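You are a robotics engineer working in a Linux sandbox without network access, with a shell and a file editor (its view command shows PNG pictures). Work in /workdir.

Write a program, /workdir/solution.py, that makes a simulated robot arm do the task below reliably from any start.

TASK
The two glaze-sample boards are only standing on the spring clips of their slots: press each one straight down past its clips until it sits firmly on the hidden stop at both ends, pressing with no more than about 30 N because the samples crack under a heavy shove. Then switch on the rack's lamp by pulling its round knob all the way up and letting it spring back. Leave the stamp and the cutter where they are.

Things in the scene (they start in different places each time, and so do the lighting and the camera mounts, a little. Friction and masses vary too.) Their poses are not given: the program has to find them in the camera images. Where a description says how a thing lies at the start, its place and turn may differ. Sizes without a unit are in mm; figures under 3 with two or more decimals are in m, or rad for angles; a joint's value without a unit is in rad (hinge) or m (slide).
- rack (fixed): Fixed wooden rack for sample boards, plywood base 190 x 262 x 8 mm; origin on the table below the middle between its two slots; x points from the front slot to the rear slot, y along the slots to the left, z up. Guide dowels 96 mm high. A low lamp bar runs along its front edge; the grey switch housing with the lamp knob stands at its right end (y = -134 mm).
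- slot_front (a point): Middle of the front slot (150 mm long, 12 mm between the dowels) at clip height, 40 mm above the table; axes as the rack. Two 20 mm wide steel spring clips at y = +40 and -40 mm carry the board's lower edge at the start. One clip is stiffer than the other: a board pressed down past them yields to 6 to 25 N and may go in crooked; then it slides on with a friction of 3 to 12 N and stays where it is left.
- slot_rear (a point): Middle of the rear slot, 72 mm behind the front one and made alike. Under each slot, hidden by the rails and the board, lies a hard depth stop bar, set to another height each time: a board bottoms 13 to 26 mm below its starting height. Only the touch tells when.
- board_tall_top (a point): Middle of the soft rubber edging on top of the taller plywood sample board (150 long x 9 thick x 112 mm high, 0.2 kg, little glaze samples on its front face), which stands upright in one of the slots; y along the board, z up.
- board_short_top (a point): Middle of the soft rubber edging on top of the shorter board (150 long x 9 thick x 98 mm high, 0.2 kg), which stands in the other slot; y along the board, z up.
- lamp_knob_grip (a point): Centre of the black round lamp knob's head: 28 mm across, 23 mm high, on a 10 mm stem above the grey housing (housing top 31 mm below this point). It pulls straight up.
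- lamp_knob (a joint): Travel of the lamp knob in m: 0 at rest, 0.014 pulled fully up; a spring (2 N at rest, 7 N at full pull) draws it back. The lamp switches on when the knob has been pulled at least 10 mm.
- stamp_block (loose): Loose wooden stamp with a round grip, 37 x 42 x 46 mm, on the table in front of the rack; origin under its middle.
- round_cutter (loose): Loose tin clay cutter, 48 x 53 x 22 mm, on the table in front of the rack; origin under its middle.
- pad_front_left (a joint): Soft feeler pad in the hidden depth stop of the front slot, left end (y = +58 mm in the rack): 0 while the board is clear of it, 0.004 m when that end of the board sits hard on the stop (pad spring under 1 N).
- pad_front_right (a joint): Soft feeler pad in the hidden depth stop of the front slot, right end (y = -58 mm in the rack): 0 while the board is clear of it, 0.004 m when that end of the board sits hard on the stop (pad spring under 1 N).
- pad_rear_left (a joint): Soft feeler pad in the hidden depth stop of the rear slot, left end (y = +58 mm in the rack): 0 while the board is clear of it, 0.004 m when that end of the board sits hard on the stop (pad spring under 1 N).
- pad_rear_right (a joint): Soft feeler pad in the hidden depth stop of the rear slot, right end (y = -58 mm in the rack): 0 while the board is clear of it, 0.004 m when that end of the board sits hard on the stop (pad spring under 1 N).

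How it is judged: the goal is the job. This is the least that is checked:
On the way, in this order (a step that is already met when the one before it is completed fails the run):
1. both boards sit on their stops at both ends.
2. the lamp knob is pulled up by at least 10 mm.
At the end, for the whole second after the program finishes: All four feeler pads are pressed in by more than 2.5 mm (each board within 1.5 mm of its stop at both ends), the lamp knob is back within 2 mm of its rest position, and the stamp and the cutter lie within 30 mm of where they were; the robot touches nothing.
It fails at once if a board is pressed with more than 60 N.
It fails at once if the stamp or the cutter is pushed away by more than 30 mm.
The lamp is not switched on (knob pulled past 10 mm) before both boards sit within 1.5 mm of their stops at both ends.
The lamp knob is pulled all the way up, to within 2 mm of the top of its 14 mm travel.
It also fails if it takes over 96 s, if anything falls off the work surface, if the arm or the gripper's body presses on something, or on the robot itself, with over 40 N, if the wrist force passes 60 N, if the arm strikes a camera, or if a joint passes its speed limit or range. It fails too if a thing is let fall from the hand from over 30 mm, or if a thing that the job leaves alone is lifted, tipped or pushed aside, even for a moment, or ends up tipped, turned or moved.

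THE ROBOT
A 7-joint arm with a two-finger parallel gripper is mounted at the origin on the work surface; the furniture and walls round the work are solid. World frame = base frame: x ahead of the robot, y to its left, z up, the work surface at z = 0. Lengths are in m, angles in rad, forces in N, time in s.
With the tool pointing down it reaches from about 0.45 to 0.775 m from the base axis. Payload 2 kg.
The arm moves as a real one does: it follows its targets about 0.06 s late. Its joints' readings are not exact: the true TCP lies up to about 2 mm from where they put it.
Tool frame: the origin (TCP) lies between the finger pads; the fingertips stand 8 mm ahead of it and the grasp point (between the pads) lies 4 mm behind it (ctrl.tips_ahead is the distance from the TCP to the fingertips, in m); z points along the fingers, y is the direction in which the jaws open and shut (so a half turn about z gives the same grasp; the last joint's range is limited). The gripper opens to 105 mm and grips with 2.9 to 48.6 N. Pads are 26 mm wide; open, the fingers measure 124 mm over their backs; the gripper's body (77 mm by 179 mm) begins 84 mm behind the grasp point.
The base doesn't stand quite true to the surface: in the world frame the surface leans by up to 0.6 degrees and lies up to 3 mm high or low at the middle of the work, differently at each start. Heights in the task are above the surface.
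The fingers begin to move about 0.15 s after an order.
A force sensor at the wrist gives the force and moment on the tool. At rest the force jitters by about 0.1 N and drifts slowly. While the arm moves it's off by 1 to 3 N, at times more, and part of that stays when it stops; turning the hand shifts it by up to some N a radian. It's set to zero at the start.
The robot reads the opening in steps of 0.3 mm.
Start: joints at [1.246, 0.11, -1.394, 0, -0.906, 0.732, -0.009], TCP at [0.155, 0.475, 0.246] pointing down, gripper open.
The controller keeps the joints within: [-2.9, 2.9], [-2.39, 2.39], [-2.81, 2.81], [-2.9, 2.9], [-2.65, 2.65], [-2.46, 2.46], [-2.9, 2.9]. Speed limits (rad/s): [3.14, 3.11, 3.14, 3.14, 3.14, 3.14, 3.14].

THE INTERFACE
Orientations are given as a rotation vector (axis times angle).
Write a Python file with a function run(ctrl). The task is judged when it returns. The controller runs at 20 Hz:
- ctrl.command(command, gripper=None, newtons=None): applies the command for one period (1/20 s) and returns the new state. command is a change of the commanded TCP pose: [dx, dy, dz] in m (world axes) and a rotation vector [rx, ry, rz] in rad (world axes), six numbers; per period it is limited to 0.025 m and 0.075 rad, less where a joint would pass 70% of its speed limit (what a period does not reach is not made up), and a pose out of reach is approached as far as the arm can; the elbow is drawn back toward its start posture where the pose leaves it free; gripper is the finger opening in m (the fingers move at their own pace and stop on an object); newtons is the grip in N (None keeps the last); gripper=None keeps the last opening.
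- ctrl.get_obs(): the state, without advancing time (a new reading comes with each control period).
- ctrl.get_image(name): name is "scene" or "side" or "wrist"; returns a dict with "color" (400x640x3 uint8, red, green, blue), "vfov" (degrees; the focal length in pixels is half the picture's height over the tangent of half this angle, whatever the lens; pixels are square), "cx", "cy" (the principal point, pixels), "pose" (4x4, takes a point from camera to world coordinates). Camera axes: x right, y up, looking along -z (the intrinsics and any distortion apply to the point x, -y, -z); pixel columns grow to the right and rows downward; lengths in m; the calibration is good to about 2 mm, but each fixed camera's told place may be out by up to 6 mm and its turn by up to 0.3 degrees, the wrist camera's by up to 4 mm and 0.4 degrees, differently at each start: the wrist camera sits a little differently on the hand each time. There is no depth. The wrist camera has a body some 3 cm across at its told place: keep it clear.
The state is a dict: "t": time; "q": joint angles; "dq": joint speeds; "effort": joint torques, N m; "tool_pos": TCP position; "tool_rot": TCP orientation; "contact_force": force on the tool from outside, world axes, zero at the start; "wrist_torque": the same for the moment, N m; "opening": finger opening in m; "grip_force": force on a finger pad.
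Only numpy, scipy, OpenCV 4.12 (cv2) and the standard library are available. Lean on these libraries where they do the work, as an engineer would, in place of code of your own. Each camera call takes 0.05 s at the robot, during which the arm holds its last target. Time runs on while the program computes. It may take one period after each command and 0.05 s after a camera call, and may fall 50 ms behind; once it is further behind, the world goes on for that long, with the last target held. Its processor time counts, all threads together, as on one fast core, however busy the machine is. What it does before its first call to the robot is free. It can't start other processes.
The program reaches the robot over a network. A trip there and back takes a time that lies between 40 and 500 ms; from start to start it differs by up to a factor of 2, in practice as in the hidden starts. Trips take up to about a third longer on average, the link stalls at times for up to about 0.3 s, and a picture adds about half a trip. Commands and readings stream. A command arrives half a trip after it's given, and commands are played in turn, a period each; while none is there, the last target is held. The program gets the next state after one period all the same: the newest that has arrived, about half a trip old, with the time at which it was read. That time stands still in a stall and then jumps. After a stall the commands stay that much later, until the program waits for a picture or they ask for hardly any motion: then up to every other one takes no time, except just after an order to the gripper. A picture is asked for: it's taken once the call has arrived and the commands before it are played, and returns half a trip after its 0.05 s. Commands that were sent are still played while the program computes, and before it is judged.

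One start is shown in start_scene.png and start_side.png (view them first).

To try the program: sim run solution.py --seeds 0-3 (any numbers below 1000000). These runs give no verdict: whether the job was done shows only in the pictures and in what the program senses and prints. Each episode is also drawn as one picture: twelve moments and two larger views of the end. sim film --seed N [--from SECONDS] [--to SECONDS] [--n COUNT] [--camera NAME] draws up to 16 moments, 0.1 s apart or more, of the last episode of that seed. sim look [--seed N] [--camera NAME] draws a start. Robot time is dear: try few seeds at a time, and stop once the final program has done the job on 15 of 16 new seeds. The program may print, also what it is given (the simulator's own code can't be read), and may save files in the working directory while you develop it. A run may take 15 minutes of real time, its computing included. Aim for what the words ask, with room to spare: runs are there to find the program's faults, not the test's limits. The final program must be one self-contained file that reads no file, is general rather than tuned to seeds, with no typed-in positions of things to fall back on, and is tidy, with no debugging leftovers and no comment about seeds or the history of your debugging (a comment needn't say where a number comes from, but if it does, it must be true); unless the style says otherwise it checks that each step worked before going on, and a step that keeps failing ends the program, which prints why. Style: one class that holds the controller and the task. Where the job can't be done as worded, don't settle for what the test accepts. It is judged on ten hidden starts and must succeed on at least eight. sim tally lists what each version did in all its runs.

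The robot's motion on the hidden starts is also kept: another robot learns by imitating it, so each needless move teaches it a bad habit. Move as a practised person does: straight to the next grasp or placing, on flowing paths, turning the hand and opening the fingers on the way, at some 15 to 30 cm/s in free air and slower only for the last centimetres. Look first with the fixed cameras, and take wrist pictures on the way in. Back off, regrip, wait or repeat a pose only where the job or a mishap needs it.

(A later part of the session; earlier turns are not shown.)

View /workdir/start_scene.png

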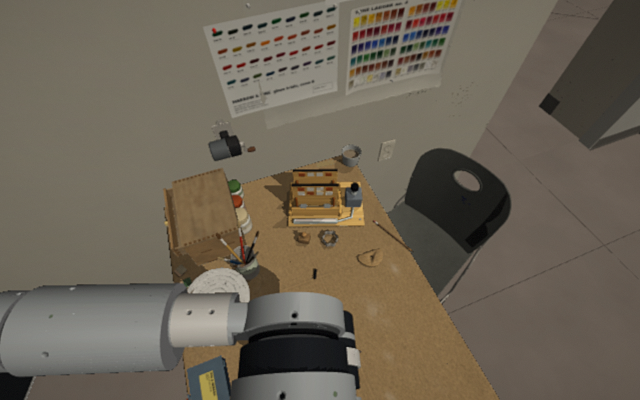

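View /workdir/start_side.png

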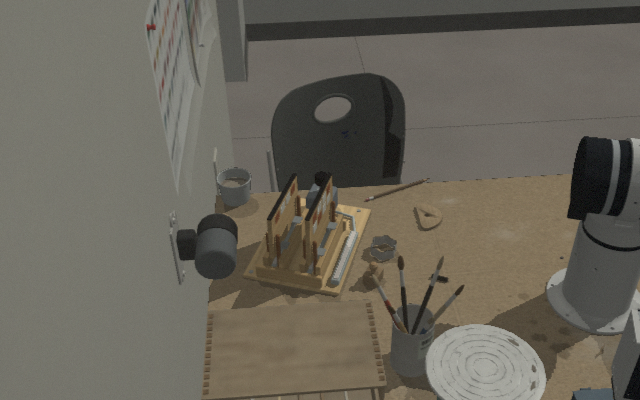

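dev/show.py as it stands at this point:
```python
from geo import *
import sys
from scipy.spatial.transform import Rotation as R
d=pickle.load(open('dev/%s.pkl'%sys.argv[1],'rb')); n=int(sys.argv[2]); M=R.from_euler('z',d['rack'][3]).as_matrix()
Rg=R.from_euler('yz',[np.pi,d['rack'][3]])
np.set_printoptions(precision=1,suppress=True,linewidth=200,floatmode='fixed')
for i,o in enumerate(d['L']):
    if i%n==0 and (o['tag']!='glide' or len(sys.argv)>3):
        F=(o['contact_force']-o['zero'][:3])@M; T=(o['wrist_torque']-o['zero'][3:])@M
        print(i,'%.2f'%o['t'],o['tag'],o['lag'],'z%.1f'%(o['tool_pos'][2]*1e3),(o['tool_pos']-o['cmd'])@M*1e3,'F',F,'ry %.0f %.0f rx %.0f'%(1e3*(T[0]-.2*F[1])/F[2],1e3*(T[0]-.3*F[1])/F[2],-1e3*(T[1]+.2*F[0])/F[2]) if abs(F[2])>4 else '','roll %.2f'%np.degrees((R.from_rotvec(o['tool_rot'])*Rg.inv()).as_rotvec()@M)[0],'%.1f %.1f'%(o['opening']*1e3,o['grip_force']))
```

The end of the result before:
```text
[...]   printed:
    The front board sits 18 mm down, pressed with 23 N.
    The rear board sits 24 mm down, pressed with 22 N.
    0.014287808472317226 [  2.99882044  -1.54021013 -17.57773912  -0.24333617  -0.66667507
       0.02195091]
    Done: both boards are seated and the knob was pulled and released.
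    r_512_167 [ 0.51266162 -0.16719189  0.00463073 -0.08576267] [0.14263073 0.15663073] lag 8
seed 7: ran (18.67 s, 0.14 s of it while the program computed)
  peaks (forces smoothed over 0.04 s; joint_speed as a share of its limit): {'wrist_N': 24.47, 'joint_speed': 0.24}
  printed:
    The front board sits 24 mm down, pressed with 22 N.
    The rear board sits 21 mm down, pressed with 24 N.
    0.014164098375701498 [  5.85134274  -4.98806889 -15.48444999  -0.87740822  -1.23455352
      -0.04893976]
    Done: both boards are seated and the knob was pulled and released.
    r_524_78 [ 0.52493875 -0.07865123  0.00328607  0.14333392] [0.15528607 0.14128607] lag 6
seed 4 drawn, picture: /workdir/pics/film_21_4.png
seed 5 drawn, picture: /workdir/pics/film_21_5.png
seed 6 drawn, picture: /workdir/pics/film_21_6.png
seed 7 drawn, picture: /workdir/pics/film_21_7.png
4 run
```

```bash
cd /workdir; python3 dev/show.py r_542_195 2 all; python3 dev/show.py r_512_167 3;  python3 dev/show.py r_524_78 3
```

```bash
cd /workdir; python3 dev/show.py r_551_128 3; sim film --seed 7 --camera side --n 12
```

```text
0 0.38 glide 4 z245.9 [-2.0  0.3  0.0] F [-0.2  0.0 -0.1]  roll -0.06 105.2 0.0
2 0.47 glide 4 z245.9 [-7.8  1.0  0.1] F [-0.5  0.2 -0.1]  roll -0.06 105.2 0.0
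4 0.57 glide 4 z246.3 [-18.5   2.5   0.5] F [-1.2  0.3 -0.0]  roll -0.02 105.2 0.0
6 0.68 glide 4 z246.6 [-27.5   4.1   1.0] F [-0.8  0.2  1.4]  roll 0.01 105.2 0.0
8 0.78 glide 4 z246.6 [-37.7   6.2   1.2] F [-1.3  1.4  0.8]  roll 0.01 105.2 0.0
10 0.88 glide 4 z246.6 [-42.6   7.6   1.5] F [ 0.1  2.2 -0.3]  roll 0.01 105.2 0.0
12 0.97 glide 4 z246.8 [-45.0   9.7   1.9] F [-0.5 -0.2 -1.8]  roll 0.02 105.2 0.0
14 1.07 glide 4 z247.1 [-41.3  11.9   2.3] F [0.7 2.9 1.9]  roll 0.08 105.2 0.0
16 1.17 glide 4 z246.9 [-42.6  15.4   2.4] F [-1.9  1.9 -0.1]  roll 0.11 105.2 0.0
18 1.27 glide 4 z246.6 [-39.4  16.8   2.3] F [-0.5  1.6 -0.1]  roll 0.10 105.2 0.0
20 1.38 glide 4 z246.4 [-38.3  19.1   2.3] F [ 1.3  2.3 -1.6]  roll 0.10 105.2 0.0
22 1.48 glide 4 z246.2 [-44.2  25.1   2.3] F [-1.5  2.1 -3.5]  roll 0.09 105.2 0.0
24 1.57 glide 4 z246.2 [-44.9  29.1   2.5] F [-0.7  0.5  0.2]  roll 0.09 105.2 0.0
26 1.66 glide 4 z246.0 [-46.8  34.3   2.5] F [-1.9  1.9  0.8]  roll 0.09 105.2 0.0
28 1.78 glide 4 z245.7 [-38.7  32.1   2.4] F [ 0.6  1.3 -0.4]  roll 0.08 105.2 0.0
30 1.87 glide 4 z245.5 [-40.5  37.6   2.5] F [ 0.2  3.2 -0.6]  roll 0.07 105.2 0.0
32 1.98 glide 4 z245.3 [-34.8  36.4   2.4] F [-0.3  3.0  1.5]  roll 0.07 105.2 0.0
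34 2.08 glide 4 z245.1 [-34.3  40.2   2.5] F [0.0 3.7 1.4]  roll 0.06 105.2 0.0
36 2.17 glide 4 z244.9 [-32.0  42.1   2.5] F [-1.6  2.4  1.7]  roll 0.06 105.2 0.0
38 2.28 glide 4 z244.7 [-28.1  41.8   2.5] F [-1.5  2.7  0.0]  roll 0.05 105.2 0.0
40 2.38 glide 4 z244.5 [-25.7  43.3   2.5] F [ 0.2  2.7 -1.4]  roll 0.05 105.2 0.0
42 2.46 glide 4 z244.3 [-26.8  51.2   2.5] F [-0.3  2.8  1.6]  roll 0.04 105.2 0.0
44 2.57 glide 4 z244.1 [-22.8  50.4   2.5] F [-1.9  3.5 -1.2]  roll 0.03 105.2 0.0
46 2.67 glide 4 z243.9 [-19.0  49.3   2.5] F [-0.3  4.0  1.6]  roll 0.03 105.2 0.0
48 2.77 glide 4 z243.7 [-16.2  50.3   2.5] F [-2.1  3.3  1.2]  roll 0.02 105.2 0.0
50 2.87 glide 4 z243.5 [-14.0  53.5   2.5] F [-1.3  3.7 -1.5]  roll 0.01 105.2 0.0
52 2.98 glide 4 z243.3 [-10.4  51.8   2.5] F [-1.5  7.3 -1.0]  roll 0.01 105.2 0.0
54 3.08 glide 4 z243.1 [-7.1 52.3  2.5] F [-1.0  4.6 -0.9]  roll 0.00 105.2 0.0
56 3.17 glide 4 z242.9 [-4.1 52.2  2.5] F [0.1 4.7 1.9]  roll -0.01 105.2 0.0
58 3.26 glide 4 z242.7 [-2.5 51.6  2.5] F [ 0.5  4.5 -0.8]  roll -0.01 105.2 0.0
60 3.38 glide 4 z242.6 [-1.7 35.2  2.5] F [1.0 6.3 0.8]  roll -0.02 105.2 0.0
62 3.46 glide 4 z242.4 [-1.5 25.2  2.4] F [ 1.5  3.8 -1.0]  roll -0.03 105.2 0.0
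64 3.58 glide 4 z242.3 [-1.6 10.5  2.3] F [0.3 5.0 1.0]  roll -0.03 105.2 0.0
66 3.92 glide 5 z240.8 [-0.4  0.0  4.0] F [ 0.1  0.1 -0.3]  roll -0.01 105.2 0.0
68 3.97 glide 5 z240.7 [-0.6 -0.3 13.7] F [ 0.1 -0.1 -0.3]  roll -0.01 105.2 0.0
70 3.97 glide 5 z240.7 [-1.1 -0.8 29.9] F [ 0.1 -0.1 -0.3]  roll -0.01 105.2 0.0
72 4.23 glide 5 z234.8 [-0.6 -1.4 44.1] F [ 0.6 -0.2 -0.6]  roll -0.01 105.2 0.0
74 4.33 glide 5 z229.3 [ 0.8 -2.0 53.1] F [0.7 0.1 0.0]  roll -0.06 105.2 0.0
76 4.43 glide 5 z211.5 [ 0.3 -2.0 43.2] F [ 1.2 -1.8  0.0]  roll -0.04 105.2 0.0
78 4.54 seat_ 5 z188.6 [-0.9 -1.9 21.9] F [ 0.2  0.7 -2.4]  roll 0.00 105.2 0.0
80 4.62 seat_ 5 z175.9 [-1.3 -1.8  9.1] F [ 0.7  0.1 -1.2]  roll 0.02 105.2 0.0
82 4.73 seat_ 5 z167.6 [-1.0 -1.2  1.6] F [ 1.0 -0.4 -0.7]  roll 0.02 105.2 0.0
84 4.83 seat_ 5 z166.6 [-0.5 -0.6  2.1] F [0.6 0.0 0.3]  roll 0.01 105.2 0.0
86 4.93 seat_ 5 z166.6 [ 0.3 -0.2  3.6] F [ 0.1 -0.0 -0.1]  roll -0.01 105.2 0.0
88 5.04 seat_ 5 z165.7 [ 0.7 -0.0  4.2] F [ 0.3  0.1 -0.5]  roll -0.02 105.2 0.0
90 5.13 seat_ 5 z165.1 [ 1.4 -0.1  4.5] F [ 0.3 -0.3  8.1] ry -60 -56 rx -9 roll -0.05 105.2 4.2
92 5.23 seat_ 5 z164.9 [ 2.5 -0.2  4.8] F [ 0.5 -0.1 13.1] ry 1 1 rx -9 roll -0.07 105.2 6.9
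94 5.33 seat_ 5 z164.8 [ 3.2 -0.3  5.3] F [ 0.3  0.7 15.9] ry 13 8 rx -3 roll -0.08 105.2 8.0
96 5.43 seat_ 5 z164.7 [ 3.4 -0.3  5.8] F [-0.5  0.9 18.3] ry 13 8 rx -1 roll -0.09 105.2 9.2
98 5.54 seat_ 5 z163.2 [ 2.9 -0.3  4.8] F [-0.0 -0.7  7.7] ry 4 13 rx -8 roll -0.08 105.2 4.3
100 5.62 seat_ 5 z161.6 [ 1.8 -0.1  4.7] F [-0.3 -0.7  5.2] ry -14 0 rx -12 roll -0.06 105.2 2.8
102 5.73 seat_ 5 z159.6 [ 1.1 -0.0  4.2] F [ 0.8 -0.6  3.5]  roll -0.04 105.2 1.6
104 5.84 seat_ 5 z157.0 [0.2 0.1 2.8] F [-0.1 -0.5  2.0]  roll -0.02 105.2 1.1
106 5.93 seat_ 5 z155.3 [0.2 0.1 2.1] F [ 0.3 -0.4  1.6]  roll -0.01 105.2 1.0
108 6.03 seat_ 5 z154.0 [0.2 0.1 2.3] F [ 0.9 -0.4  1.5]  roll -0.01 105.2 1.0
110 6.12 seat_ 5 z153.1 [0.3 0.1 2.7] F [ 0.5 -0.2  1.8]  roll -0.01 105.2 1.2
112 6.23 seat_ 5 z151.7 [0.3 0.1 2.2] F [ 0.7 -0.0  2.7]  roll -0.01 105.2 1.5
114 6.33 seat_ 5 z150.5 [0.3 0.1 2.2] F [ 0.3 -0.3  2.9]  roll -0.01 105.2 1.5
116 6.44 seat_ 5 z149.4 [0.4 0.1 2.5] F [ 0.7 -0.2  3.0]  roll -0.01 105.2 1.7
118 6.53 seat_ 5 z149.0 [1.1 0.3 2.8] F [1.0 0.3 9.4] ry -36 -39 rx -13 roll -0.03 105.2 4.8
120 6.63 seat_ 5 z148.9 [1.4 0.4 2.7] F [-0.8 -0.2 14.9] ry -34 -32 rx -3 roll -0.04 105.2 7.5
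122 6.73 seat_ 5 z148.9 [1.4 0.4 3.5] F [-0.7 -0.0 14.8] ry -37 -37 rx -6 roll -0.04 105.2 7.4
124 6.83 seat_ 5 z148.9 [1.5 0.4 4.2] F [-1.0  0.5 15.9] ry -35 -39 rx -7 roll -0.05 105.2 8.0
126 6.93 seat_ 5 z148.8 [2.0 0.3 4.1] F [-1.1  2.6 21.7] ry -28 -40 rx -6 roll -0.05 105.2 10.9
128 7.03 seat_ 5 z148.8 [2.1 0.3 4.1] F [-1.5  2.2 21.3] ry -23 -33 rx -4 roll -0.05 105.2 10.7
130 7.12 seat_ 5 z148.8 [2.1 0.3 4.6] F [-1.4  2.2 21.3] ry -23 -33 rx -5 roll -0.05 105.2 10.7
132 7.22 seat_ 5 z148.8 [2.2 0.3 4.6] F [-1.5  2.4 21.1] ry -21 -33 rx -4 roll -0.06 105.2 10.6
134 7.33 glide 5 z148.8 [2.1 0.3 1.5] F [-1.4  2.7 21.3] ry -24 -37 rx -5 roll -0.06 105.2 10.7
136 7.44 glide 5 z148.8 [-0.8  0.3 -7.2] F [-1.4  2.5 21.1] ry -22 -34 rx -5 roll -0.06 105.2 10.7
138 7.54 glide 5 z150.2 [-13.5   0.3 -14.6] F [-0.1  0.0 -0.6]  roll -0.03 105.2 0.0
140 7.62 glide 5 z157.0 [-30.6   0.4 -10.8] F [-0.8  0.6  0.4]  roll 0.01 105.2 0.0
142 7.74 glide 5 z165.3 [-31.0   0.5  -0.8] F [ 0.2 -0.7  1.2]  roll 0.02 105.2 0.0
144 7.83 glide 5 z164.7 [-22.4   0.5   3.9] F [ 1.6  0.0 -0.9]  roll 0.01 105.2 0.0
146 7.94 glide 5 z158.8 [-8.5  0.8  4.6] F [ 0.5  1.6 -0.2]  roll 0.02 105.2 0.0
148 8.03 seat_ 5 z152.9 [-2.7  0.9  0.1] F [ 0.9  0.1 -0.0]  roll 0.03 105.2 0.0
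150 8.13 seat_ 5 z150.7 [-1.3  0.8 -2.0] F [ 0.4 -0.7  5.3] ry -53 -40 rx -13 roll 0.02 105.2 2.8
152 8.23 seat_ 5 z150.7 [-1.3  0.8 -1.3] F [ 0.2 -0.5  5.4] ry -58 -48 rx -10 roll 0.02 105.2 2.8
154 8.33 seat_ 5 z150.7 [-1.3  0.8  0.2] F [ 0.1 -0.3  5.5] ry -66 -61 rx -7 roll 0.02 105.2 2.8
156 8.43 seat_ 5 z150.8 [-1.2  0.8  1.7] F [-0.0 -0.3  4.8] ry -56 -49 rx -3 roll 0.02 105.2 2.6
158 8.53 seat_ 5 z150.8 [-0.2  0.7  2.6] F [-0.6 -0.0  2.7]  roll 0.01 105.2 1.6
160 8.62 seat_ 5 z150.7 [0.2 0.7 4.1] F [-0.9  0.7  4.0] ry -27 -43 rx -17 roll -0.00 105.2 2.2
162 8.73 seat_ 5 z150.5 [0.4 0.7 4.6] F [-2.6  1.5 14.5] ry -11 -21 rx -7 roll -0.01 105.2 7.4
164 8.83 seat_ 5 z150.3 [1.0 0.6 4.4] F [-2.9  2.2 17.6] ry -2 -15 rx -5 roll -0.02 105.2 9.0
166 8.94 seat_ 5 z150.3 [1.0 0.6 5.4] F [-3.0  2.0 17.2] ry 1 -10 rx -4 roll -0.02 105.2 8.8
168 9.03 seat_ 5 z150.3 [1.1 0.6 5.9] F [-3.2  2.1 18.0] ry 1 -11 rx -3 roll -0.02 105.2 9.2
170 9.13 seat_ 5 z149.9 [1.7 0.5 5.5] F [-2.8  1.5 19.4] ry 7 -0 rx -8 roll -0.04 105.2 9.5
172 9.23 seat_ 5 z148.9 [0.7 0.5 5.4] F [-4.3 -1.0 10.6] ry -7 2 rx -20 roll -0.03 105.2 5.4
174 9.34 seat_ 5 z147.9 [0.3 0.6 5.5] F [-2.7 -0.8  7.7] ry -10 0 rx -14 roll -0.02 105.2 3.8
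176 9.43 seat_ 5 z146.6 [0.1 0.6 5.2] F [-2.3 -0.0  5.2] ry -23 -23 rx -0 roll -0.02 105.2 2.8
178 9.54 seat_ 5 z144.7 [-0.0  0.7  4.7] F [-1.5 -0.3  3.9]  roll -0.01 105.2 1.6
180 9.63 seat_ 5 z142.6 [-0.1  0.7  4.1] F [-0.9  0.1  2.5]  roll -0.01 105.2 1.2
182 9.73 seat_ 5 z140.2 [-0.2  0.7  2.4] F [-1.3 -0.5  2.3]  roll -0.00 105.2 1.2
184 9.83 seat_ 5 z139.0 [-0.2  0.7  2.6] F [-1.1 -0.3  2.7]  roll -0.00 105.2 1.5
186 9.94 seat_ 5 z137.8 [-0.1  0.7  2.8] F [-1.7 -0.2  3.6]  roll -0.00 105.2 1.8
188 10.03 seat_ 5 z136.5 [-0.2  0.7  2.0] F [-2.3 -0.5  3.7]  roll -0.00 105.2 1.9
190 10.12 seat_ 5 z135.6 [-0.2  0.7  2.5] F [-2.6  0.6  6.4] ry -21 -30 rx -12 roll -0.00 105.2 3.3
192 10.23 seat_ 5 z135.5 [-0.1  0.7  2.9] F [-4.1  2.2 12.6] ry -28 -45 rx -8 roll -0.00 105.2 6.4
194 10.34 seat_ 5 z135.4 [-0.0  0.7  2.8] F [-4.9  2.4 15.5] ry -20 -35 rx -8 roll -0.00 105.2 7.9
196 10.43 seat_ 5 z135.4 [-0.0  0.7  3.7] F [-5.2  2.5 15.8] ry -20 -36 rx -5 roll -0.00 105.2 8.0
198 10.53 seat_ 5 z135.3 [0.0 0.7 4.2] F [-5.6  2.6 17.1] ry -19 -35 rx -5 roll -0.00 105.2 8.6
200 10.62 seat_ 5 z135.3 [0.1 0.7 4.1] F [-6.0  3.4 21.4] ry -21 -37 rx -5 roll -0.01 105.2 10.8
202 10.74 seat_ 5 z135.2 [0.1 0.7 4.1] F [-6.3  3.6 21.7] ry -21 -37 rx -5 roll -0.01 105.2 11.0
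204 10.84 seat_ 5 z135.2 [0.1 0.7 4.4] F [-6.2  3.5 21.8] ry -20 -36 rx -6 roll -0.01 105.2 11.0
206 10.94 glide 5 z135.2 [0.1 0.8 3.6] F [-6.6  3.7 21.9] ry -22 -38 rx -6 roll -0.01 105.2 11.0
208 11.04 glide 5 z135.2 [ 0.4  2.1 -3.1] F [-6.9  3.6 21.9] ry -21 -38 rx -4 roll -0.01 105.2 11.1
210 11.13 glide 5 z135.2 [  2.8  10.5 -13.4] F [-5.9 -0.1 19.0] ry -41 -41 rx -7 roll -0.02 104.6 9.5
212 11.24 glide 5 z137.8 [  6.9  25.8 -18.4] F [ 0.1  0.7 -0.9]  roll -0.04 90.4 0.0
214 11.33 glide 5 z146.2 [  9.5  39.7 -13.2] F [-1.0 -0.0 -1.5]  roll -0.01 75.1 0.0
216 11.43 glide 5 z154.5 [12.7 44.0 -4.2] F [ 0.1  0.8 -0.7]  roll -0.06 59.2 0.0
218 11.53 glide 5 z157.3 [13.8 44.0  8.3] F [ 0.9  0.3 -2.3]  roll -0.11 55.7 0.0
220 11.63 glide 5 z156.3 [10.0 29.9 27.5] F [ 0.7 -1.5 -1.1]  roll -0.13 55.1 0.0
222 11.74 glide 5 z142.4 [ 5.7 10.8 33.2] F [-0.3  0.1  0.5]  roll -0.24 54.9 0.0
224 11.83 glide 5 z121.0 [ 2.1  2.7 25.4] F [-1.3 -1.6 -0.6]  roll -0.16 54.9 0.0
226 11.93 glide 5 z100.9 [-0.7  1.1 12.2] F [-0.3 -0.9  0.6]  roll -0.02 54.9 0.0
228 12.03 pull_ 5 z90.2 [-0.8  1.2  2.4] F [ 0.6 -0.9 -1.0]  roll 0.01 54.9 0.0
230 12.13 pull_ 5 z87.7 [-0.3  1.0 -0.1] F [ 0.3 -0.1 -0.5]  roll -0.02 54.9 0.0
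232 12.23 pull_ 5 z87.7 [-0.1  0.9 -0.0] F [ 0.2  0.1 -0.3]  roll -0.04 54.3 0.0
234 12.30 pull_ 5 z87.7 [-0.1  0.9 -0.0] F [ 0.1 -0.1 -0.3]  roll -0.04 46.8 0.0
236 12.43 pull_ 5 z87.8 [ 0.1 -0.5  0.0] F [ -4.6 -10.8   1.3]  roll -0.12 27.4 20.0
238 12.53 pull_ 5 z87.8 [ 0.0 -0.8 -3.0] F [-1.4 -2.1  2.3]  roll -0.07 27.4 20.0
240 12.63 pull_ 5 z87.8 [ 0.0 -0.7 -6.0] F [-1.5 -2.1  2.2]  roll -0.07 27.4 20.0
242 12.73 pull_ 5 z87.8 [-0.0 -0.7 -9.0] F [-1.0 -2.2  1.8]  roll -0.07 27.4 20.0
244 12.82 pull_ 5 z88.7 [ -0.1  -0.7 -11.0] F [ 2.0 -3.0 -3.4]  roll -0.07 27.4 20.0
246 12.93 pull_ 5 z93.6 [-0.0 -0.7 -9.1] F [ 1.2 -5.3 -4.5] ry -52 -168 rx -4 roll -0.05 27.4 20.0
248 13.03 pull_ 5 z98.0 [-0.0 -0.7 -5.2] F [ 2.2 -4.2 -5.9] ry -11 -82 rx 19 roll -0.06 27.4 20.0
250 13.13 pull_ 5 z101.7 [ 0.0 -0.6 -1.5] F [ 1.7 -5.9 -7.8] ry -20 -95 rx 7 roll -0.05 27.4 20.0
252 13.23 pull_ 5 z102.1 [-0.1 -0.6 -1.0] F [  3.8  -6.6 -19.7] ry -3 -37 rx -0 roll -0.05 27.4 20.0
254 13.33 pull_ 5 z102.1 [-0.1 -0.6 -1.1] F [  3.6  -6.7 -19.3] ry -4 -39 rx -2 roll -0.05 27.4 20.0
256 13.43 pull_ 5 z102.1 [-0.1 -0.6 -1.1] F [  3.8  -6.5 -19.4] ry -2 -36 rx -0 roll -0.05 27.4 20.0
258 13.54 pull_ 5 z102.1 [-0.1 -0.6 -1.1] F [  3.8  -6.5 -17.9] ry -3 -39 rx 1 roll -0.05 27.7 10.2
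260 13.64 pull_ 5 z103.6 [-0.7  1.0  0.4] F [-0.1  0.5 -0.3]  roll 0.17 39.5 0.0
262 13.73 glide 5 z104.2 [-0.3  0.8 -2.0] F [ 0.2  0.0 -0.2]  roll 0.14 51.9 0.0
264 13.83 glide 5 z104.7 [ -0.2   0.8 -10.6] F [ 0.6 -0.0 -0.6]  roll 0.14 54.6 0.0
266 13.94 glide 5 z109.9 [ -1.0   1.1 -20.6] F [ 0.0 -0.4 -1.4]  roll 0.19 54.9 0.0
268 14.03 glide 5 z120.9 [ -0.8   1.0 -24.7] F [-0.2  0.6 -0.8]  roll 0.18 54.9 0.0
270 14.13 glide 5 z138.3 [  0.1   0.7 -16.4] F [0.9 2.2 0.1]  roll 0.12 54.9 0.0
272 14.23 glide 5 z153.0 [ 1.4  0.2 -4.8] F [-0.0 -0.7  1.1]  roll 0.03 54.9 0.0
78 4.75 seat_ 8 z158.0 [-0.1 -0.0  0.3] F [-0.3 -0.2 -0.0]  roll -0.00 105.2 0.0
81 4.89 seat_ 8 z158.0 [ 0.1 -0.1  0.4] F [-0.1 -0.1  0.2]  roll -0.01 105.2 0.0
84 5.05 seat_ 8 z158.0 [ 0.1 -0.1  1.9] F [-0.4 -0.0  0.2]  roll -0.01 105.2 0.0
87 5.20 seat_ 8 z157.0 [ 0.7 -0.2  3.2] F [-0.3 -0.2 -0.0]  roll -0.05 105.2 0.0
90 5.34 seat_ 8 z154.9 [ 0.4 -0.1  1.9] F [ 0.2  0.1 -0.5]  roll -0.04 105.2 0.0
93 5.49 seat_ 8 z153.6 [ 0.0 -0.0  2.2] F [-0.1 -0.1  0.5]  roll -0.02 105.2 0.0
96 5.65 seat_ 8 z152.0 [ 0.2 -0.1  2.6] F [0.0 0.3 0.4]  roll -0.03 105.2 0.0
99 5.79 seat_ 8 z150.7 [ 0.8 -0.1  2.3] F [-0.6  2.4  8.5] ry 38 9 rx 13 roll -0.04 105.2 4.0
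102 5.94 seat_ 8 z150.7 [ 1.1 -0.2  2.4] F [-0.4  2.7  8.9] ry 38 7 rx 5 roll -0.05 105.2 4.4
105 6.10 seat_ 8 z150.6 [ 1.3 -0.3  4.2] F [-0.7  2.6 13.3] ry 34 14 rx 9 roll -0.06 105.2 6.3
108 6.24 seat_ 8 z149.2 [ 1.9 -0.5  3.5] F [-0.3  0.1  9.3] ry -6 -7 rx 3 roll -0.10 105.2 4.2
111 6.40 seat_ 8 z147.0 [ 0.8 -0.3  2.5] F [-1.0 -0.7  4.7] ry -23 -8 rx 19 roll -0.05 105.2 2.3
114 6.54 seat_ 8 z145.3 [ 0.5 -0.2  3.1] F [-0.6 -0.6  2.9]  roll -0.04 105.2 1.3
117 6.70 seat_ 8 z142.4 [-0.1 -0.0  1.3] F [-0.1 -0.2  1.1]  roll -0.01 105.2 0.7
120 6.83 seat_ 8 z141.5 [-0.1  0.0  0.6] F [0.3 0.0 1.3]  roll -0.01 105.2 0.6
123 7.00 seat_ 8 z141.3 [ 0.1 -0.0  2.7] F [-0.2  0.5  1.8]  roll -0.02 105.2 0.7
126 7.14 seat_ 8 z139.1 [ 0.2 -0.1  1.6] F [ 0.4 -0.3  1.6]  roll -0.02 105.2 0.7
129 7.30 seat_ 8 z137.9 [ 0.1 -0.0  0.8] F [ 0.3 -0.2  1.7]  roll -0.02 105.2 0.5
132 7.44 seat_ 8 z137.5 [ 0.2 -0.1  2.6] F [0.5 0.0 2.2]  roll -0.02 105.2 0.7
135 7.59 seat_ 8 z135.5 [ 0.2 -0.1  1.7] F [ 0.1 -0.4  2.6]  roll -0.02 105.2 1.1
138 7.75 seat_ 8 z134.4 [ 0.2 -0.1  0.9] F [ 0.8 -0.1  2.5]  roll -0.02 105.2 1.1
141 7.90 seat_ 8 z134.0 [ 0.3 -0.1  2.6] F [0.6 0.2 3.3]  roll -0.03 105.2 1.3
144 8.05 seat_ 8 z133.3 [ 0.7 -0.1  2.4] F [-0.8  2.1 13.3] ry 13 -2 rx 3 roll -0.04 105.2 6.4
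147 8.19 seat_ 8 z133.3 [ 0.7 -0.1  2.4] F [-0.8  2.0 13.4] ry 14 -1 rx 3 roll -0.03 105.2 6.4
150 8.34 seat_ 8 z133.3 [ 0.7 -0.1  3.7] F [-0.9  1.9 13.2] ry 15 0 rx 4 roll -0.04 105.2 6.4
153 8.50 seat_ 8 z133.2 [ 0.8 -0.2  3.8] F [-2.8  3.0 22.5] ry 10 -3 rx 1 roll -0.04 105.2 11.1
156 8.65 seat_ 8 z133.2 [ 0.8 -0.2  3.8] F [-2.7  3.1 22.6] ry 10 -3 rx 0 roll -0.04 105.2 11.1
177 9.68 seat_ 8 z172.1 [-2.1 -0.4  0.4] F [-0.2  0.0 -1.0]  roll 0.06 105.2 0.0
180 9.81 seat_ 8 z171.9 [-1.3 -0.2  0.3] F [-0.0 -0.1  0.7]  roll 0.04 105.2 0.0
183 10.00 seat_ 8 z171.9 [-0.5  0.1  1.3] F [-0.3  0.1  0.1]  roll 0.01 105.2 0.0
186 10.14 seat_ 8 z172.0 [0.3 0.1 3.5] F [0.1 0.1 0.6]  roll -0.02 105.2 0.0
189 10.30 seat_ 8 z171.0 [ 1.2 -0.1  4.0] F [ 0.1 -0.4  0.2]  roll -0.06 105.2 0.0
192 10.45 seat_ 8 z169.1 [0.5 0.1 3.1] F [-0.3  0.1  0.1]  roll -0.04 105.2 0.0
195 10.48 seat_ 8 z169.0 [0.4 0.1 4.5] F [-0.2  0.1  0.3]  roll -0.04 105.2 0.0
198 10.75 seat_ 8 z165.9 [0.2 0.2 2.9] F [-0.3 -0.7 -0.1]  roll -0.03 105.2 0.0
201 10.90 seat_ 8 z164.2 [0.3 0.2 1.8] F [-0.2 -0.1  7.7] ry 24 25 rx 4 roll -0.03 105.2 3.8
204 11.04 seat_ 8 z164.1 [0.9 0.1 2.2] F [-0.3  1.9  7.7] ry 32 7 rx 7 roll -0.04 105.2 3.6
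207 11.20 seat_ 8 z164.1 [1.1 0.1 3.0] F [0.3 1.4 8.5] ry 32 16 rx -8 roll -0.04 105.2 4.1
210 11.34 seat_ 8 z164.0 [1.8 0.1 4.5] F [-0.3  1.7 10.9] ry 22 7 rx 1 roll -0.04 105.2 5.2
213 11.49 seat_ 8 z163.7 [ 2.5 -0.0  4.2] F [ 0.1  1.8 13.6] ry 17 4 rx -1 roll -0.07 105.2 6.4
216 11.65 seat_ 8 z163.0 [ 2.3 -0.1  4.5] F [-0.2 -0.4 10.0] ry 3 7 rx 0 roll -0.07 105.2 4.9
219 11.80 seat_ 8 z161.3 [1.7 0.0 4.0] F [-0.1 -0.7  6.7] ry -9 2 rx -11 roll -0.05 105.2 3.0
222 11.94 seat_ 8 z159.0 [0.9 0.2 3.4] F [-0.4 -1.1  3.6]  roll -0.02 105.2 1.5
225 12.10 seat_ 8 z156.0 [0.1 0.4 0.9] F [-0.3 -0.5  1.7]  roll 0.02 105.2 0.7
228 12.22 seat_ 8 z155.5 [0.1 0.4 1.1] F [-0.1 -0.2  1.6]  roll 0.02 105.2 0.7
231 12.40 seat_ 8 z155.3 [0.1 0.4 2.3] F [-0.2 -0.1  1.9]  roll 0.02 105.2 0.7
234 12.55 seat_ 8 z153.9 [0.3 0.4 2.2] F [ 0.3 -0.0  2.2]  roll 0.01 105.2 0.8
237 12.70 seat_ 8 z152.0 [0.2 0.4 0.6] F [-0.1 -0.4  1.5]  roll 0.02 105.2 0.7
240 12.84 seat_ 8 z151.7 [0.2 0.4 1.2] F [ 0.1 -0.2  1.3]  roll 0.02 105.2 0.7
243 12.99 seat_ 8 z151.0 [0.3 0.4 2.5] F [0.3 0.1 1.6]  roll 0.01 105.2 0.8
246 13.15 seat_ 8 z148.7 [0.2 0.4 0.8] F [0.8 0.1 1.3]  roll 0.01 105.2 0.7
249 13.29 seat_ 8 z148.2 [0.2 0.4 1.1] F [ 0.6 -0.4  1.5]  roll 0.02 105.2 0.6
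252 13.45 seat_ 8 z147.7 [0.1 0.4 1.7] F [ 0.6 -0.5  1.4]  roll 0.02 105.2 0.7
255 13.60 seat_ 8 z146.5 [0.3 0.4 2.0] F [0.6 0.2 1.5]  roll 0.01 105.2 0.7
258 13.75 seat_ 8 z144.9 [0.2 0.4 1.0] F [ 1.1 -0.3  2.2]  roll 0.02 105.2 1.0
261 13.90 seat_ 8 z144.6 [0.2 0.4 1.3] F [ 0.7 -0.2  2.3]  roll 0.01 105.2 0.9
264 14.05 seat_ 8 z143.9 [0.2 0.4 2.1] F [ 0.8 -0.3  2.2]  roll 0.01 105.2 1.0
267 14.20 seat_ 8 z142.4 [0.4 0.4 1.7] F [1.0 0.3 3.2]  roll 0.01 105.2 1.3
270 14.35 seat_ 8 z141.2 [0.2 0.4 0.9] F [ 1.0 -0.3  2.6]  roll 0.01 105.2 1.1
273 14.50 seat_ 8 z140.9 [0.2 0.4 1.3] F [1.0 0.1 4.7] ry -7 -9 rx 4 roll 0.01 105.2 2.3
276 14.59 seat_ 8 z140.9 [0.5 0.4 2.6] F [0.8 1.4 6.5] ry -2 -24 rx 5 roll 0.01 105.2 3.0
279 14.59 seat_ 8 z140.9 [0.5 0.4 3.1] F [0.8 1.4 6.5] ry -2 -24 rx 5 roll 0.01 105.2 3.0
282 14.94 seat_ 8 z140.8 [0.9 0.3 3.0] F [ 0.6  2.8 10.3] ry 11 -16 rx 3 roll -0.00 105.2 5.0
285 15.09 seat_ 8 z140.7 [1.0 0.3 2.9] F [-0.1  3.0 15.6] ry 11 -8 rx 0 roll -0.01 105.2 7.5
288 15.25 seat_ 8 z140.7 [1.0 0.3 3.4] F [-0.2  3.0 15.5] ry 11 -8 rx 1 roll -0.01 105.2 7.5
291 15.40 seat_ 8 z140.7 [1.0 0.3 4.3] F [-1.4  3.6 20.2] ry 8 -10 rx -1 roll -0.01 105.2 9.9
294 15.55 seat_ 8 z140.6 [1.0 0.3 4.2] F [-1.8  3.6 21.4] ry 10 -7 rx -0 roll -0.01 105.2 10.6
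297 15.69 seat_ 8 z140.6 [1.0 0.3 4.2] F [-1.9  3.6 21.8] ry 9 -7 rx 0 roll -0.01 105.2 10.6
321 16.90 pull_ 8 z94.2 [-0.6  2.1  1.6] F [0.3 0.5 0.6]  roll 0.10 54.9 0.0
324 17.05 pull_ 8 z92.7 [0.2 1.7 0.1] F [-0.1 -0.1  0.2]  roll 0.04 54.9 0.0
327 17.05 pull_ 8 z92.7 [0.2 1.7 0.1] F [-0.1 -0.1  0.2]  roll 0.04 54.9 0.0
330 17.35 pull_ 8 z92.7 [-0.2  0.3 -1.4] F [-0.8  0.8  0.9]  roll 0.01 27.4 20.0
333 17.50 pull_ 8 z92.7 [-0.2  0.3 -5.9] F [-0.6  0.9  0.9]  roll 0.01 27.4 20.0
336 17.65 pull_ 8 z92.7 [ -0.2   0.3 -10.4] F [-0.8  0.6  1.0]  roll 0.01 27.4 20.0
339 17.79 pull_ 8 z96.1 [ -0.2   0.3 -10.3] F [ 1.2 -0.1 -3.6]  roll 0.03 27.4 20.0
342 17.94 pull_ 8 z102.8 [-0.1  0.3 -3.6] F [ 1.0 -0.5 -6.1] ry -26 -34 rx -7 roll 0.02 27.4 20.0
345 18.09 pull_ 8 z106.2 [-0.1  0.3 -0.2] F [ 0.8  0.2 -6.9] ry -10 -8 rx -5 roll 0.00 27.4 20.0
348 18.24 pull_ 8 z106.2 [-0.1  0.3 -1.5] F [ 1.1  0.0 -7.0] ry -9 -9 rx -8 roll 0.00 27.4 20.0
351 18.39 pull_ 8 z107.0 [-0.2  0.3 -0.7] F [  3.1  -1.3 -18.1] ry -3 -10 rx -3 roll 0.01 27.4 20.0
354 18.55 pull_ 8 z107.0 [-0.2  0.3 -0.8] F [  3.2  -1.2 -17.8] ry -3 -10 rx -2 roll 0.01 27.4 20.0
357 18.70 pull_ 8 z107.0 [-0.2  0.3 -0.7] F [  2.9  -1.3 -16.0] ry -3 -11 rx -3 roll 0.01 27.7 9.5
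69 4.15 seat_ 6 z172.0 [-1.4  0.7  1.8] F [-1.3 -0.6 -0.5]  roll 0.07 105.2 0.0
72 4.30 seat_ 6 z169.8 [-0.6  0.4 -0.5] F [-0.4  0.3 -0.2]  roll 0.02 105.2 0.0
75 4.45 seat_ 6 z169.8 [-0.5  0.3  1.2] F [-0.1  0.4 -0.3]  roll 0.02 105.2 0.0
78 4.60 seat_ 6 z169.7 [ 0.9 -0.2  3.4] F [-0.3  0.5 -0.1]  roll -0.06 105.2 0.0
81 4.75 seat_ 6 z167.7 [ 0.6 -0.0  3.0] F [-0.1  0.5 -0.2]  roll -0.06 105.2 0.0
84 4.90 seat_ 6 z165.4 [0.3 0.0 2.9] F [-0.4  0.1  0.1]  roll -0.04 105.2 0.0
87 5.03 seat_ 6 z164.4 [0.7 0.0 2.6] F [-0.4  3.1  9.3] ry 38 4 rx 6 roll -0.04 105.2 4.7
90 5.20 seat_ 6 z164.0 [ 1.2 -0.2  3.9] F [-0.4  2.2  9.4] ry 25 2 rx 6 roll -0.08 105.2 4.6
93 5.33 seat_ 6 z162.6 [ 1.6 -0.4  4.1] F [-0.9  0.2  6.8] ry 6 3 rx 16 roll -0.11 105.2 3.4
96 5.50 seat_ 6 z159.7 [ 0.8 -0.2  2.7] F [-0.2 -0.2  2.9]  roll -0.07 105.2 1.4
99 5.65 seat_ 6 z157.3 [0.3 0.1 2.6] F [-0.2 -0.3  0.9]  roll -0.03 105.2 0.7
102 5.80 seat_ 6 z154.8 [0.0 0.1 0.8] F [-0.2  0.3  1.3]  roll -0.02 105.2 0.7
105 5.95 seat_ 6 z154.1 [0.1 0.1 2.4] F [-0.4  0.6  1.3]  roll -0.02 105.2 0.7
108 6.09 seat_ 6 z152.1 [0.2 0.1 1.9] F [0.1 0.3 1.3]  roll -0.03 105.2 0.7
111 6.25 seat_ 6 z150.6 [0.1 0.1 1.9] F [0.2 0.4 1.1]  roll -0.02 105.2 0.5
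114 6.40 seat_ 6 z149.1 [0.3 0.1 2.5] F [0.7 0.4 1.4]  roll -0.03 105.2 0.7
117 6.55 seat_ 6 z147.0 [0.2 0.1 1.3] F [0.6 0.2 1.1]  roll -0.02 105.2 0.6
120 6.70 seat_ 6 z146.1 [0.3 0.1 2.6] F [0.6 0.5 1.5]  roll -0.03 105.2 0.7
123 6.85 seat_ 6 z143.9 [0.3 0.1 1.2] F [ 1.0 -0.0  2.0]  roll -0.03 105.2 1.1
126 7.00 seat_ 6 z143.1 [0.3 0.1 2.5] F [0.8 0.4 2.3]  roll -0.03 105.2 1.1
129 7.15 seat_ 6 z141.1 [ 0.4 -0.0  2.0] F [ 0.3 -0.8  9.0] ry 42 51 rx 15 roll -0.04 105.2 4.6
132 7.30 seat_ 6 z141.1 [ 1.3 -0.1  2.1] F [ 0.6 -0.2 10.0] ry 48 49 rx 3 roll -0.05 105.2 5.0
135 7.45 seat_ 6 z141.0 [ 1.4 -0.1  4.1] F [ 0.4  0.2 13.6] ry 49 47 rx -2 roll -0.05 105.2 6.8
138 7.60 seat_ 6 z140.8 [ 1.5 -0.1  3.9] F [-1.8 -0.4 21.7] ry 39 41 rx 1 roll -0.06 105.2 10.8
141 7.74 seat_ 6 z140.8 [ 1.5 -0.1  3.9] F [-1.8 -0.6 21.6] ry 40 43 rx 1 roll -0.07 105.2 10.8
159 8.65 seat_ 6 z155.8 [-3.7 -2.7 -0.5] F [ 1.0  0.7 -0.8]  roll 0.13 105.2 0.0
162 8.80 seat_ 6 z154.5 [-2.5 -1.2 -1.7] F [-0.3  0.2  0.1]  roll 0.12 105.2 0.0
165 8.94 seat_ 6 z154.5 [-2.1 -0.0 -0.2] F [-0.3  0.3 -0.1]  roll 0.12 105.2 0.0
168 9.10 seat_ 6 z154.6 [-0.1  0.1  2.1] F [ 0.1  0.3 -0.9]  roll 0.04 105.2 0.0
171 9.25 seat_ 6 z154.7 [ 1.7 -0.2  3.9] F [-0.2  0.4 -0.6]  roll -0.05 105.2 0.0
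174 9.40 seat_ 6 z153.4 [ 1.7 -0.1  4.8] F [-0.4  0.4 -0.3]  roll -0.06 105.2 0.0
177 9.55 seat_ 6 z151.3 [1.0 0.2 4.4] F [-0.1  1.7  4.7] ry 37 1 rx 1 roll -0.05 105.2 2.3
180 9.70 seat_ 6 z150.5 [1.6 0.0 4.3] F [-0.1  2.8 10.2] ry 10 -18 rx -0 roll -0.07 105.2 5.1
183 9.84 seat_ 6 z150.3 [ 2.1 -0.1  5.7] F [-0.4  2.3 10.4] ry 6 -16 rx 1 roll -0.10 105.2 5.1
186 10.00 seat_ 6 z148.0 [ 1.8 -0.2  4.9] F [-0.3 -0.1  5.2] ry -49 -47 rx -4 roll -0.09 105.2 2.7
189 10.15 seat_ 6 z145.4 [1.3 0.0 4.4] F [-0.3 -0.3  2.2]  roll -0.06 105.2 1.3
192 10.29 seat_ 6 z141.8 [0.4 0.3 1.9] F [-0.1  0.7  1.5]  roll -0.01 105.2 0.8
195 10.45 seat_ 6 z140.1 [0.2 0.3 2.2] F [0.3 0.2 1.5]  roll 0.01 105.2 0.7
198 10.60 seat_ 6 z138.3 [0.4 0.3 2.1] F [0.3 0.2 1.5]  roll 0.00 105.2 0.7
201 10.75 seat_ 6 z136.6 [0.2 0.3 1.7] F [0.2 0.1 1.1]  roll 0.01 105.2 0.7
204 10.90 seat_ 6 z135.3 [0.4 0.3 2.5] F [0.5 0.6 1.5]  roll 0.00 105.2 0.7
207 11.05 seat_ 6 z133.2 [0.4 0.3 1.4] F [1.0 0.8 1.8]  roll 0.00 105.2 1.0
210 11.20 seat_ 6 z132.3 [0.5 0.3 2.5] F [0.4 0.8 2.7]  roll 0.00 105.2 1.2
213 11.35 seat_ 6 z130.3 [0.5 0.3 1.6] F [ 0.7 -0.4  6.9] ry 31 36 rx 8 roll -0.00 105.2 3.6
216 11.37 seat_ 6 z130.3 [0.6 0.2 1.8] F [ 0.6 -0.2  7.9] ry 32 34 rx 7 roll -0.00 105.2 4.2
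219 11.64 seat_ 6 z130.3 [0.9 0.2 1.8] F [1.0 0.8 7.8] ry 51 41 rx -2 roll -0.02 105.2 3.9
222 11.80 seat_ 6 z130.3 [0.9 0.2 3.7] F [0.9 0.6 7.8] ry 57 50 rx -2 roll -0.02 105.2 3.9
225 11.93 seat_ 6 z130.1 [1.3 0.1 4.2] F [ 1.0  1.3 13.1] ry 59 49 rx -5 roll -0.03 105.2 6.6
228 12.10 seat_ 6 z130.0 [ 1.9 -0.0  4.0] F [ 0.1  2.3 18.0] ry 61 48 rx -0 roll -0.06 105.2 9.1
231 12.25 seat_ 6 z130.0 [ 1.9 -0.0  4.0] F [-0.0  2.3 18.1] ry 61 48 rx 0 roll -0.06 105.2 9.1
234 12.39 seat_ 6 z130.0 [ 1.9 -0.0  4.8] F [ 0.0  2.5 18.2] ry 60 46 rx -1 roll -0.06 105.2 9.1
237 12.55 seat_ 6 z129.9 [ 1.9 -0.1  4.9] F [-1.2  2.1 24.1] ry 54 45 rx 0 roll -0.06 105.2 12.2
240 12.70 seat_ 6 z129.9 [ 2.0 -0.1  4.9] F [-1.4  2.1 24.2] ry 54 45 rx 1 roll -0.06 105.2 12.2
267 14.05 pull_ 6 z91.7 [0.2 2.2 0.4] F [-0.3  0.1 -0.7]  roll 0.12 54.9 0.0
270 14.19 pull_ 6 z91.6 [0.5 1.7 0.3] F [-0.3  0.1  0.1]  roll 0.08 53.8 0.0
273 14.34 pull_ 6 z91.6 [0.3 0.5 0.3] F [-2.3 -9.8 -0.0]  roll 0.01 32.0 5.7
276 14.50 pull_ 6 z91.7 [ 0.2 -1.9 -2.6] F [ 1.0  1.8 -2.7]  roll -0.25 27.4 20.0
279 14.63 pull_ 6 z91.7 [ 0.2 -1.8 -7.1] F [ 3.2  0.4 -2.7]  roll -0.25 27.4 20.0
282 14.79 pull_ 6 z96.0 [ 0.1 -1.8 -7.3] F [ 3.2 -2.3 -4.1] ry 1 -55 rx -31 roll -0.21 27.4 20.0
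285 14.94 pull_ 6 z102.2 [ 0.1 -1.8 -1.6] F [ 2.9 -3.7 -5.1] ry -30 -103 rx -11 roll -0.23 27.4 20.0
288 15.10 pull_ 6 z102.9 [ 0.1 -1.8 -1.0] F [ 3.2 -3.8 -6.7] ry -15 -72 rx -8 roll -0.23 27.4 20.0
291 15.22 pull_ 6 z102.9 [ 0.1 -1.8 -3.0] F [ 3.4 -4.0 -6.8] ry -18 -76 rx -4 roll -0.23 27.4 20.0
294 15.40 pull_ 6 z104.8 [ 0.1 -1.8 -1.2] F [ 3.1 -4.2 -7.1] ry -14 -73 rx -14 roll -0.23 27.4 20.0
297 15.55 pull_ 6 z104.8 [ 0.1 -1.8 -2.5] F [ 3.4 -4.5 -7.0] ry -20 -83 rx -7 roll -0.23 27.4 20.0
300 15.69 pull_ 6 z105.6 [ 0.1 -1.8 -1.7] F [ 3.3 -4.6 -7.7] ry -17 -77 rx -9 roll -0.22 27.4 20.0
303 15.85 pull_ 6 z105.8 [ 0.1 -1.8 -1.7] F [  3.8  -4.7 -10.2] ry -8 -54 rx -8 roll -0.22 27.4 20.0
306 16.00 pull_ 6 z105.8 [ 0.1 -1.8 -2.3] F [  3.8  -4.8 -10.1] ry -11 -59 rx -7 roll -0.22 27.4 20.0
309 16.15 pull_ 6 z105.8 [ 0.1 -1.8 -2.3] F [  3.8  -4.8 -10.0] ry -10 -58 rx -6 roll -0.22 27.4 20.0
312 16.28 pull_ 6 z105.8 [ 0.1 -1.8 -3.1] F [  4.3  -5.2 -10.5] ry -9 -58 rx -8 roll -0.22 27.4 20.0
315 16.45 pull_ 6 z105.9 [ 0.0 -1.8 -3.0] F [  5.1  -5.8 -15.5] ry -7 -44 rx -5 roll -0.22 27.4 20.0
318 16.60 pull_ 6 z105.8 [ 0.0 -1.8 -3.0] F [  5.0  -5.7 -15.6] ry -6 -43 rx -5 roll -0.22 27.4 20.0
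321 16.75 pull_ 6 z107.0 [-2.5  0.4 -1.9] F [-0.4  0.8 -0.8]  roll 0.12 35.5 0.0
```

```text
75 4.75 seat_ 5 z150.2 [-0.3 -1.0  0.2] F [-0.2  0.6 -0.2]  roll -0.01 105.2 0.0
78 4.88 seat_ 5 z150.0 [ 0.0 -0.9  1.5] F [-0.1  0.1  0.1]  roll 0.01 105.2 0.0
81 5.05 seat_ 5 z149.9 [ 0.8 -0.7  3.7] F [-0.2  0.2  0.2]  roll 0.03 105.2 0.0
84 5.20 seat_ 5 z148.3 [0.7 0.1 4.3] F [-0.2  0.2  5.1] ry 55 51 rx -1 roll 0.05 105.2 2.4
87 5.34 seat_ 5 z147.6 [2.1 0.6 4.5] F [-0.1 -0.0 12.0] ry -9 -9 rx -5 roll 0.08 105.2 6.2
90 5.47 seat_ 5 z147.1 [2.1 0.7 5.6] F [ 0.1 -0.0  9.2] ry 1 2 rx -9 roll 0.08 105.2 4.6
93 5.64 seat_ 5 z144.2 [1.2 0.5 4.5] F [-0.3 -0.1  4.0] ry 12 15 rx 4 roll 0.06 105.2 2.0
96 5.80 seat_ 5 z141.1 [0.4 0.4 3.7] F [ 0.1 -0.2  1.9]  roll 0.03 105.2 0.5
99 5.95 seat_ 5 z138.2 [0.0 0.3 2.2] F [ 0.0 -0.1  1.5]  roll 0.02 105.2 0.5
102 6.10 seat_ 5 z136.5 [0.0 0.3 2.7] F [0.3 0.2 1.2]  roll 0.02 105.2 0.5
105 6.24 seat_ 5 z134.8 [0.2 0.3 2.6] F [ 0.3 -0.1  1.1]  roll 0.02 105.2 0.5
108 6.39 seat_ 5 z132.8 [0.1 0.3 2.8] F [0.6 0.2 1.0]  roll 0.02 105.2 0.4
111 6.53 seat_ 5 z131.2 [0.3 0.3 2.7] F [1.1 0.1 1.6]  roll 0.03 105.2 0.9
114 6.70 seat_ 5 z129.1 [0.2 0.5 2.8] F [ 1.0 -0.2  2.7]  roll -0.02 105.2 1.0
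117 6.85 seat_ 5 z128.4 [1.1 0.4 3.3] F [ 1.1 -1.8 10.3] ry 27 44 rx -10 roll -0.02 105.2 5.3
120 6.99 seat_ 5 z128.2 [1.3 0.4 3.2] F [-0.9 -2.9 17.0] ry 33 50 rx -4 roll -0.03 105.2 8.4
123 7.15 seat_ 5 z128.2 [1.3 0.4 4.4] F [-0.9 -2.9 17.1] ry 33 50 rx -3 roll -0.03 105.2 8.4
126 7.30 seat_ 5 z128.1 [1.5 0.4 4.2] F [-2.0 -4.9 22.4] ry 34 55 rx -5 roll -0.02 105.2 11.1
129 7.45 seat_ 5 z128.1 [1.5 0.4 4.6] F [-2.1 -4.9 22.2] ry 34 56 rx -3 roll -0.02 105.2 11.0
150 8.50 seat_ 5 z170.8 [-5.6  3.5  6.7] F [0.6 0.3 0.8]  roll -0.07 105.2 0.0
153 8.65 seat_ 5 z163.6 [-2.2  1.7  0.6] F [ 0.3  0.4 -0.1]  roll -0.12 105.2 0.0
156 8.78 seat_ 5 z163.7 [-1.5  0.8  2.9] F [0.4 0.2 0.6]  roll -0.10 105.2 0.0
159 8.95 seat_ 5 z163.6 [1.0 0.4 5.2] F [0.0 0.3 0.7]  roll -0.04 105.2 0.0
162 9.09 seat_ 5 z161.9 [1.1 0.3 5.4] F [-0.5  1.3  7.2] ry 60 42 rx 9 roll -0.02 105.2 3.2
165 9.24 seat_ 5 z161.3 [2.2 0.4 5.6] F [-0.3  0.6 12.6] ry 2 -2 rx -2 roll 0.00 105.2 5.8
168 9.28 seat_ 5 z161.2 [2.5 0.4 5.9] F [-0.2  0.3 13.5] ry -4 -7 rx -2 roll 0.01 105.2 6.5
171 9.54 seat_ 5 z159.8 [1.9 0.3 5.7] F [-0.3  0.2  7.4] ry 8 6 rx -6 roll 0.00 105.2 3.6
174 9.70 seat_ 5 z158.8 [1.6 0.3 5.3] F [-0.1  0.5  6.4] ry -8 -16 rx -12 roll -0.00 105.2 2.9
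177 9.85 seat_ 5 z156.9 [1.0 0.2 5.2] F [0.1 0.2 4.1] ry 8 3 rx -11 roll -0.02 105.2 1.7
180 9.98 seat_ 5 z153.9 [0.1 0.0 4.3] F [-0.0  0.3  2.1]  roll -0.05 105.2 0.8
183 10.14 seat_ 5 z150.8 [0.1 0.0 1.5] F [0.6 0.4 1.9]  roll -0.06 105.2 0.8
186 10.30 seat_ 5 z149.9 [0.0 0.0 2.6] F [0.4 0.1 1.3]  roll -0.06 105.2 0.6
189 10.45 seat_ 5 z148.8 [0.4 0.1 3.0] F [0.0 0.2 2.0]  roll -0.05 105.2 0.8
192 10.60 seat_ 5 z146.5 [0.2 0.0 1.2] F [0.5 0.3 2.5]  roll -0.06 105.2 1.2
195 10.75 seat_ 5 z146.2 [0.3 0.0 3.3] F [0.6 0.7 2.3]  roll -0.05 105.2 0.9
198 10.89 seat_ 5 z144.6 [ 0.5 -0.3  2.3] F [0.6 0.2 4.1] ry 46 42 rx 6 roll -0.05 105.2 2.1
201 11.05 seat_ 5 z144.3 [ 1.4 -0.4  2.2] F [ 0.5 -0.5  9.7] ry 51 56 rx -7 roll -0.03 105.2 4.6
204 11.20 seat_ 5 z144.3 [ 1.5 -0.4  4.4] F [ 0.3 -0.4  9.6] ry 49 53 rx -5 roll -0.03 105.2 4.7
207 11.35 seat_ 5 z144.1 [ 1.6 -0.5  4.3] F [-1.2 -2.6 20.1] ry 35 48 rx -7 roll -0.02 105.2 9.9
210 11.49 seat_ 5 z144.1 [ 1.8 -0.5  4.2] F [-1.6 -3.4 20.6] ry 34 50 rx -5 roll -0.02 105.2 10.2
213 11.65 seat_ 5 z144.1 [ 1.9 -0.5  4.8] F [-1.3 -3.4 20.6] ry 33 50 rx -8 roll -0.02 105.2 10.2
216 11.77 seat_ 5 z144.1 [ 2.0 -0.4  4.8] F [-1.8 -3.9 20.5] ry 35 54 rx -4 roll -0.02 105.2 10.2
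219 11.94 seat_ 5 z144.1 [ 2.1 -0.4  4.8] F [-1.7 -4.2 20.4] ry 35 56 rx -5 roll -0.01 105.2 10.1
222 12.10 seat_ 5 z144.1 [ 2.1 -0.4  5.2] F [-1.8 -4.2 20.5] ry 34 55 rx -5 roll -0.01 105.2 10.1
225 12.24 seat_ 5 z144.0 [ 2.6 -0.5  5.1] F [-1.4 -2.4 23.0] ry 38 48 rx -5 roll 0.00 105.2 11.2
228 12.40 seat_ 5 z144.0 [ 2.7 -0.5  5.2] F [-1.5 -2.4 22.7] ry 41 51 rx -5 roll 0.01 105.2 11.2
252 13.60 pull_ 5 z91.4 [-1.7  0.5  6.4] F [-0.8  0.7 -0.0]  roll 0.19 54.9 0.0
255 13.75 pull_ 5 z85.0 [-1.0  0.3  0.0] F [ 0.6 -0.0  0.1]  roll 0.17 54.9 0.0
258 13.89 pull_ 5 z85.1 [-0.6 -0.4  0.1] F [ 0.1 -0.1  0.3]  roll 0.06 49.2 0.0
261 14.05 pull_ 5 z85.1 [-0.6  0.1  0.1] F [-0.3 11.8  3.1]  roll 0.09 27.4 20.0
264 14.19 pull_ 5 z85.1 [-0.5  0.2 -4.4] F [-0.8  7.5  3.3]  roll 0.07 27.4 20.0
267 14.35 pull_ 5 z85.1 [-0.5  0.2 -8.9] F [-0.8  7.6  3.3]  roll 0.07 27.4 20.0
270 14.50 pull_ 5 z86.8 [ -0.6   0.2 -11.7] F [ 1.1  7.0 -2.7]  roll 0.08 27.4 20.0
273 14.65 pull_ 5 z91.0 [ -0.6   0.2 -12.0] F [ 1.6  6.9 -4.0]  roll 0.07 27.4 20.0
276 14.80 pull_ 5 z95.3 [-0.6  0.2 -8.2] F [ 1.7  5.4 -5.8] ry -14 78 rx -1 roll 0.07 27.4 20.0
279 14.93 pull_ 5 z96.9 [-0.6  0.2 -7.9] F [ 1.5  5.6 -5.9] ry 2 97 rx -2 roll 0.07 27.4 20.0
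282 15.10 pull_ 5 z97.1 [-0.6  0.2 -8.1] F [ 1.7  6.0 -6.5] ry 14 106 rx -9 roll 0.07 27.4 20.0
285 15.25 pull_ 5 z98.3 [-0.6  0.2 -7.9] F [ 1.3  5.3 -6.5] ry -2 78 rx -15 roll 0.07 27.4 20.0
288 15.40 pull_ 5 z98.4 [-0.6  0.2 -8.1] F [ 2.2  5.3 -7.3] ry -0 72 rx -1 roll 0.07 27.4 20.0
291 15.55 pull_ 5 z99.3 [-0.6  0.2 -7.2] F [  2.5   5.2 -10.5] ry 3 52 rx -4 roll 0.07 27.4 20.0
294 15.68 pull_ 5 z99.3 [-0.6  0.2 -8.0] F [  2.5   5.2 -10.5] ry 1 50 rx -3 roll 0.07 27.4 20.0
297 15.85 pull_ 5 z99.3 [-0.6  0.2 -8.0] F [  2.6   5.1 -10.3] ry 1 51 rx -2 roll 0.07 27.4 20.0
300 15.99 pull_ 5 z99.3 [-0.6  0.2 -8.7] F [  3.3   5.0 -10.6] ry 0 48 rx -5 roll 0.07 27.4 20.0
303 16.15 pull_ 5 z99.4 [-0.6  0.2 -8.7] F [  4.0   4.8 -15.1] ry -2 30 rx -3 roll 0.07 27.4 20.0
306 16.29 pull_ 5 z99.4 [-0.6  0.2 -8.7] F [  4.2   5.0 -15.6] ry 1 33 rx -4 roll 0.07 27.4 20.0
309 16.45 pull_ 5 z99.4 [-0.6  0.2 -8.7] F [  4.2   5.0 -15.6] ry 1 33 rx -4 roll 0.07 27.4 20.0
312 16.59 pull_ 5 z100.7 [-1.6 -0.1 -7.4] F [-0.2  0.8 -1.4]  roll 0.05 33.4 0.0
picture: /workdir/pics/part_1_7.png
```

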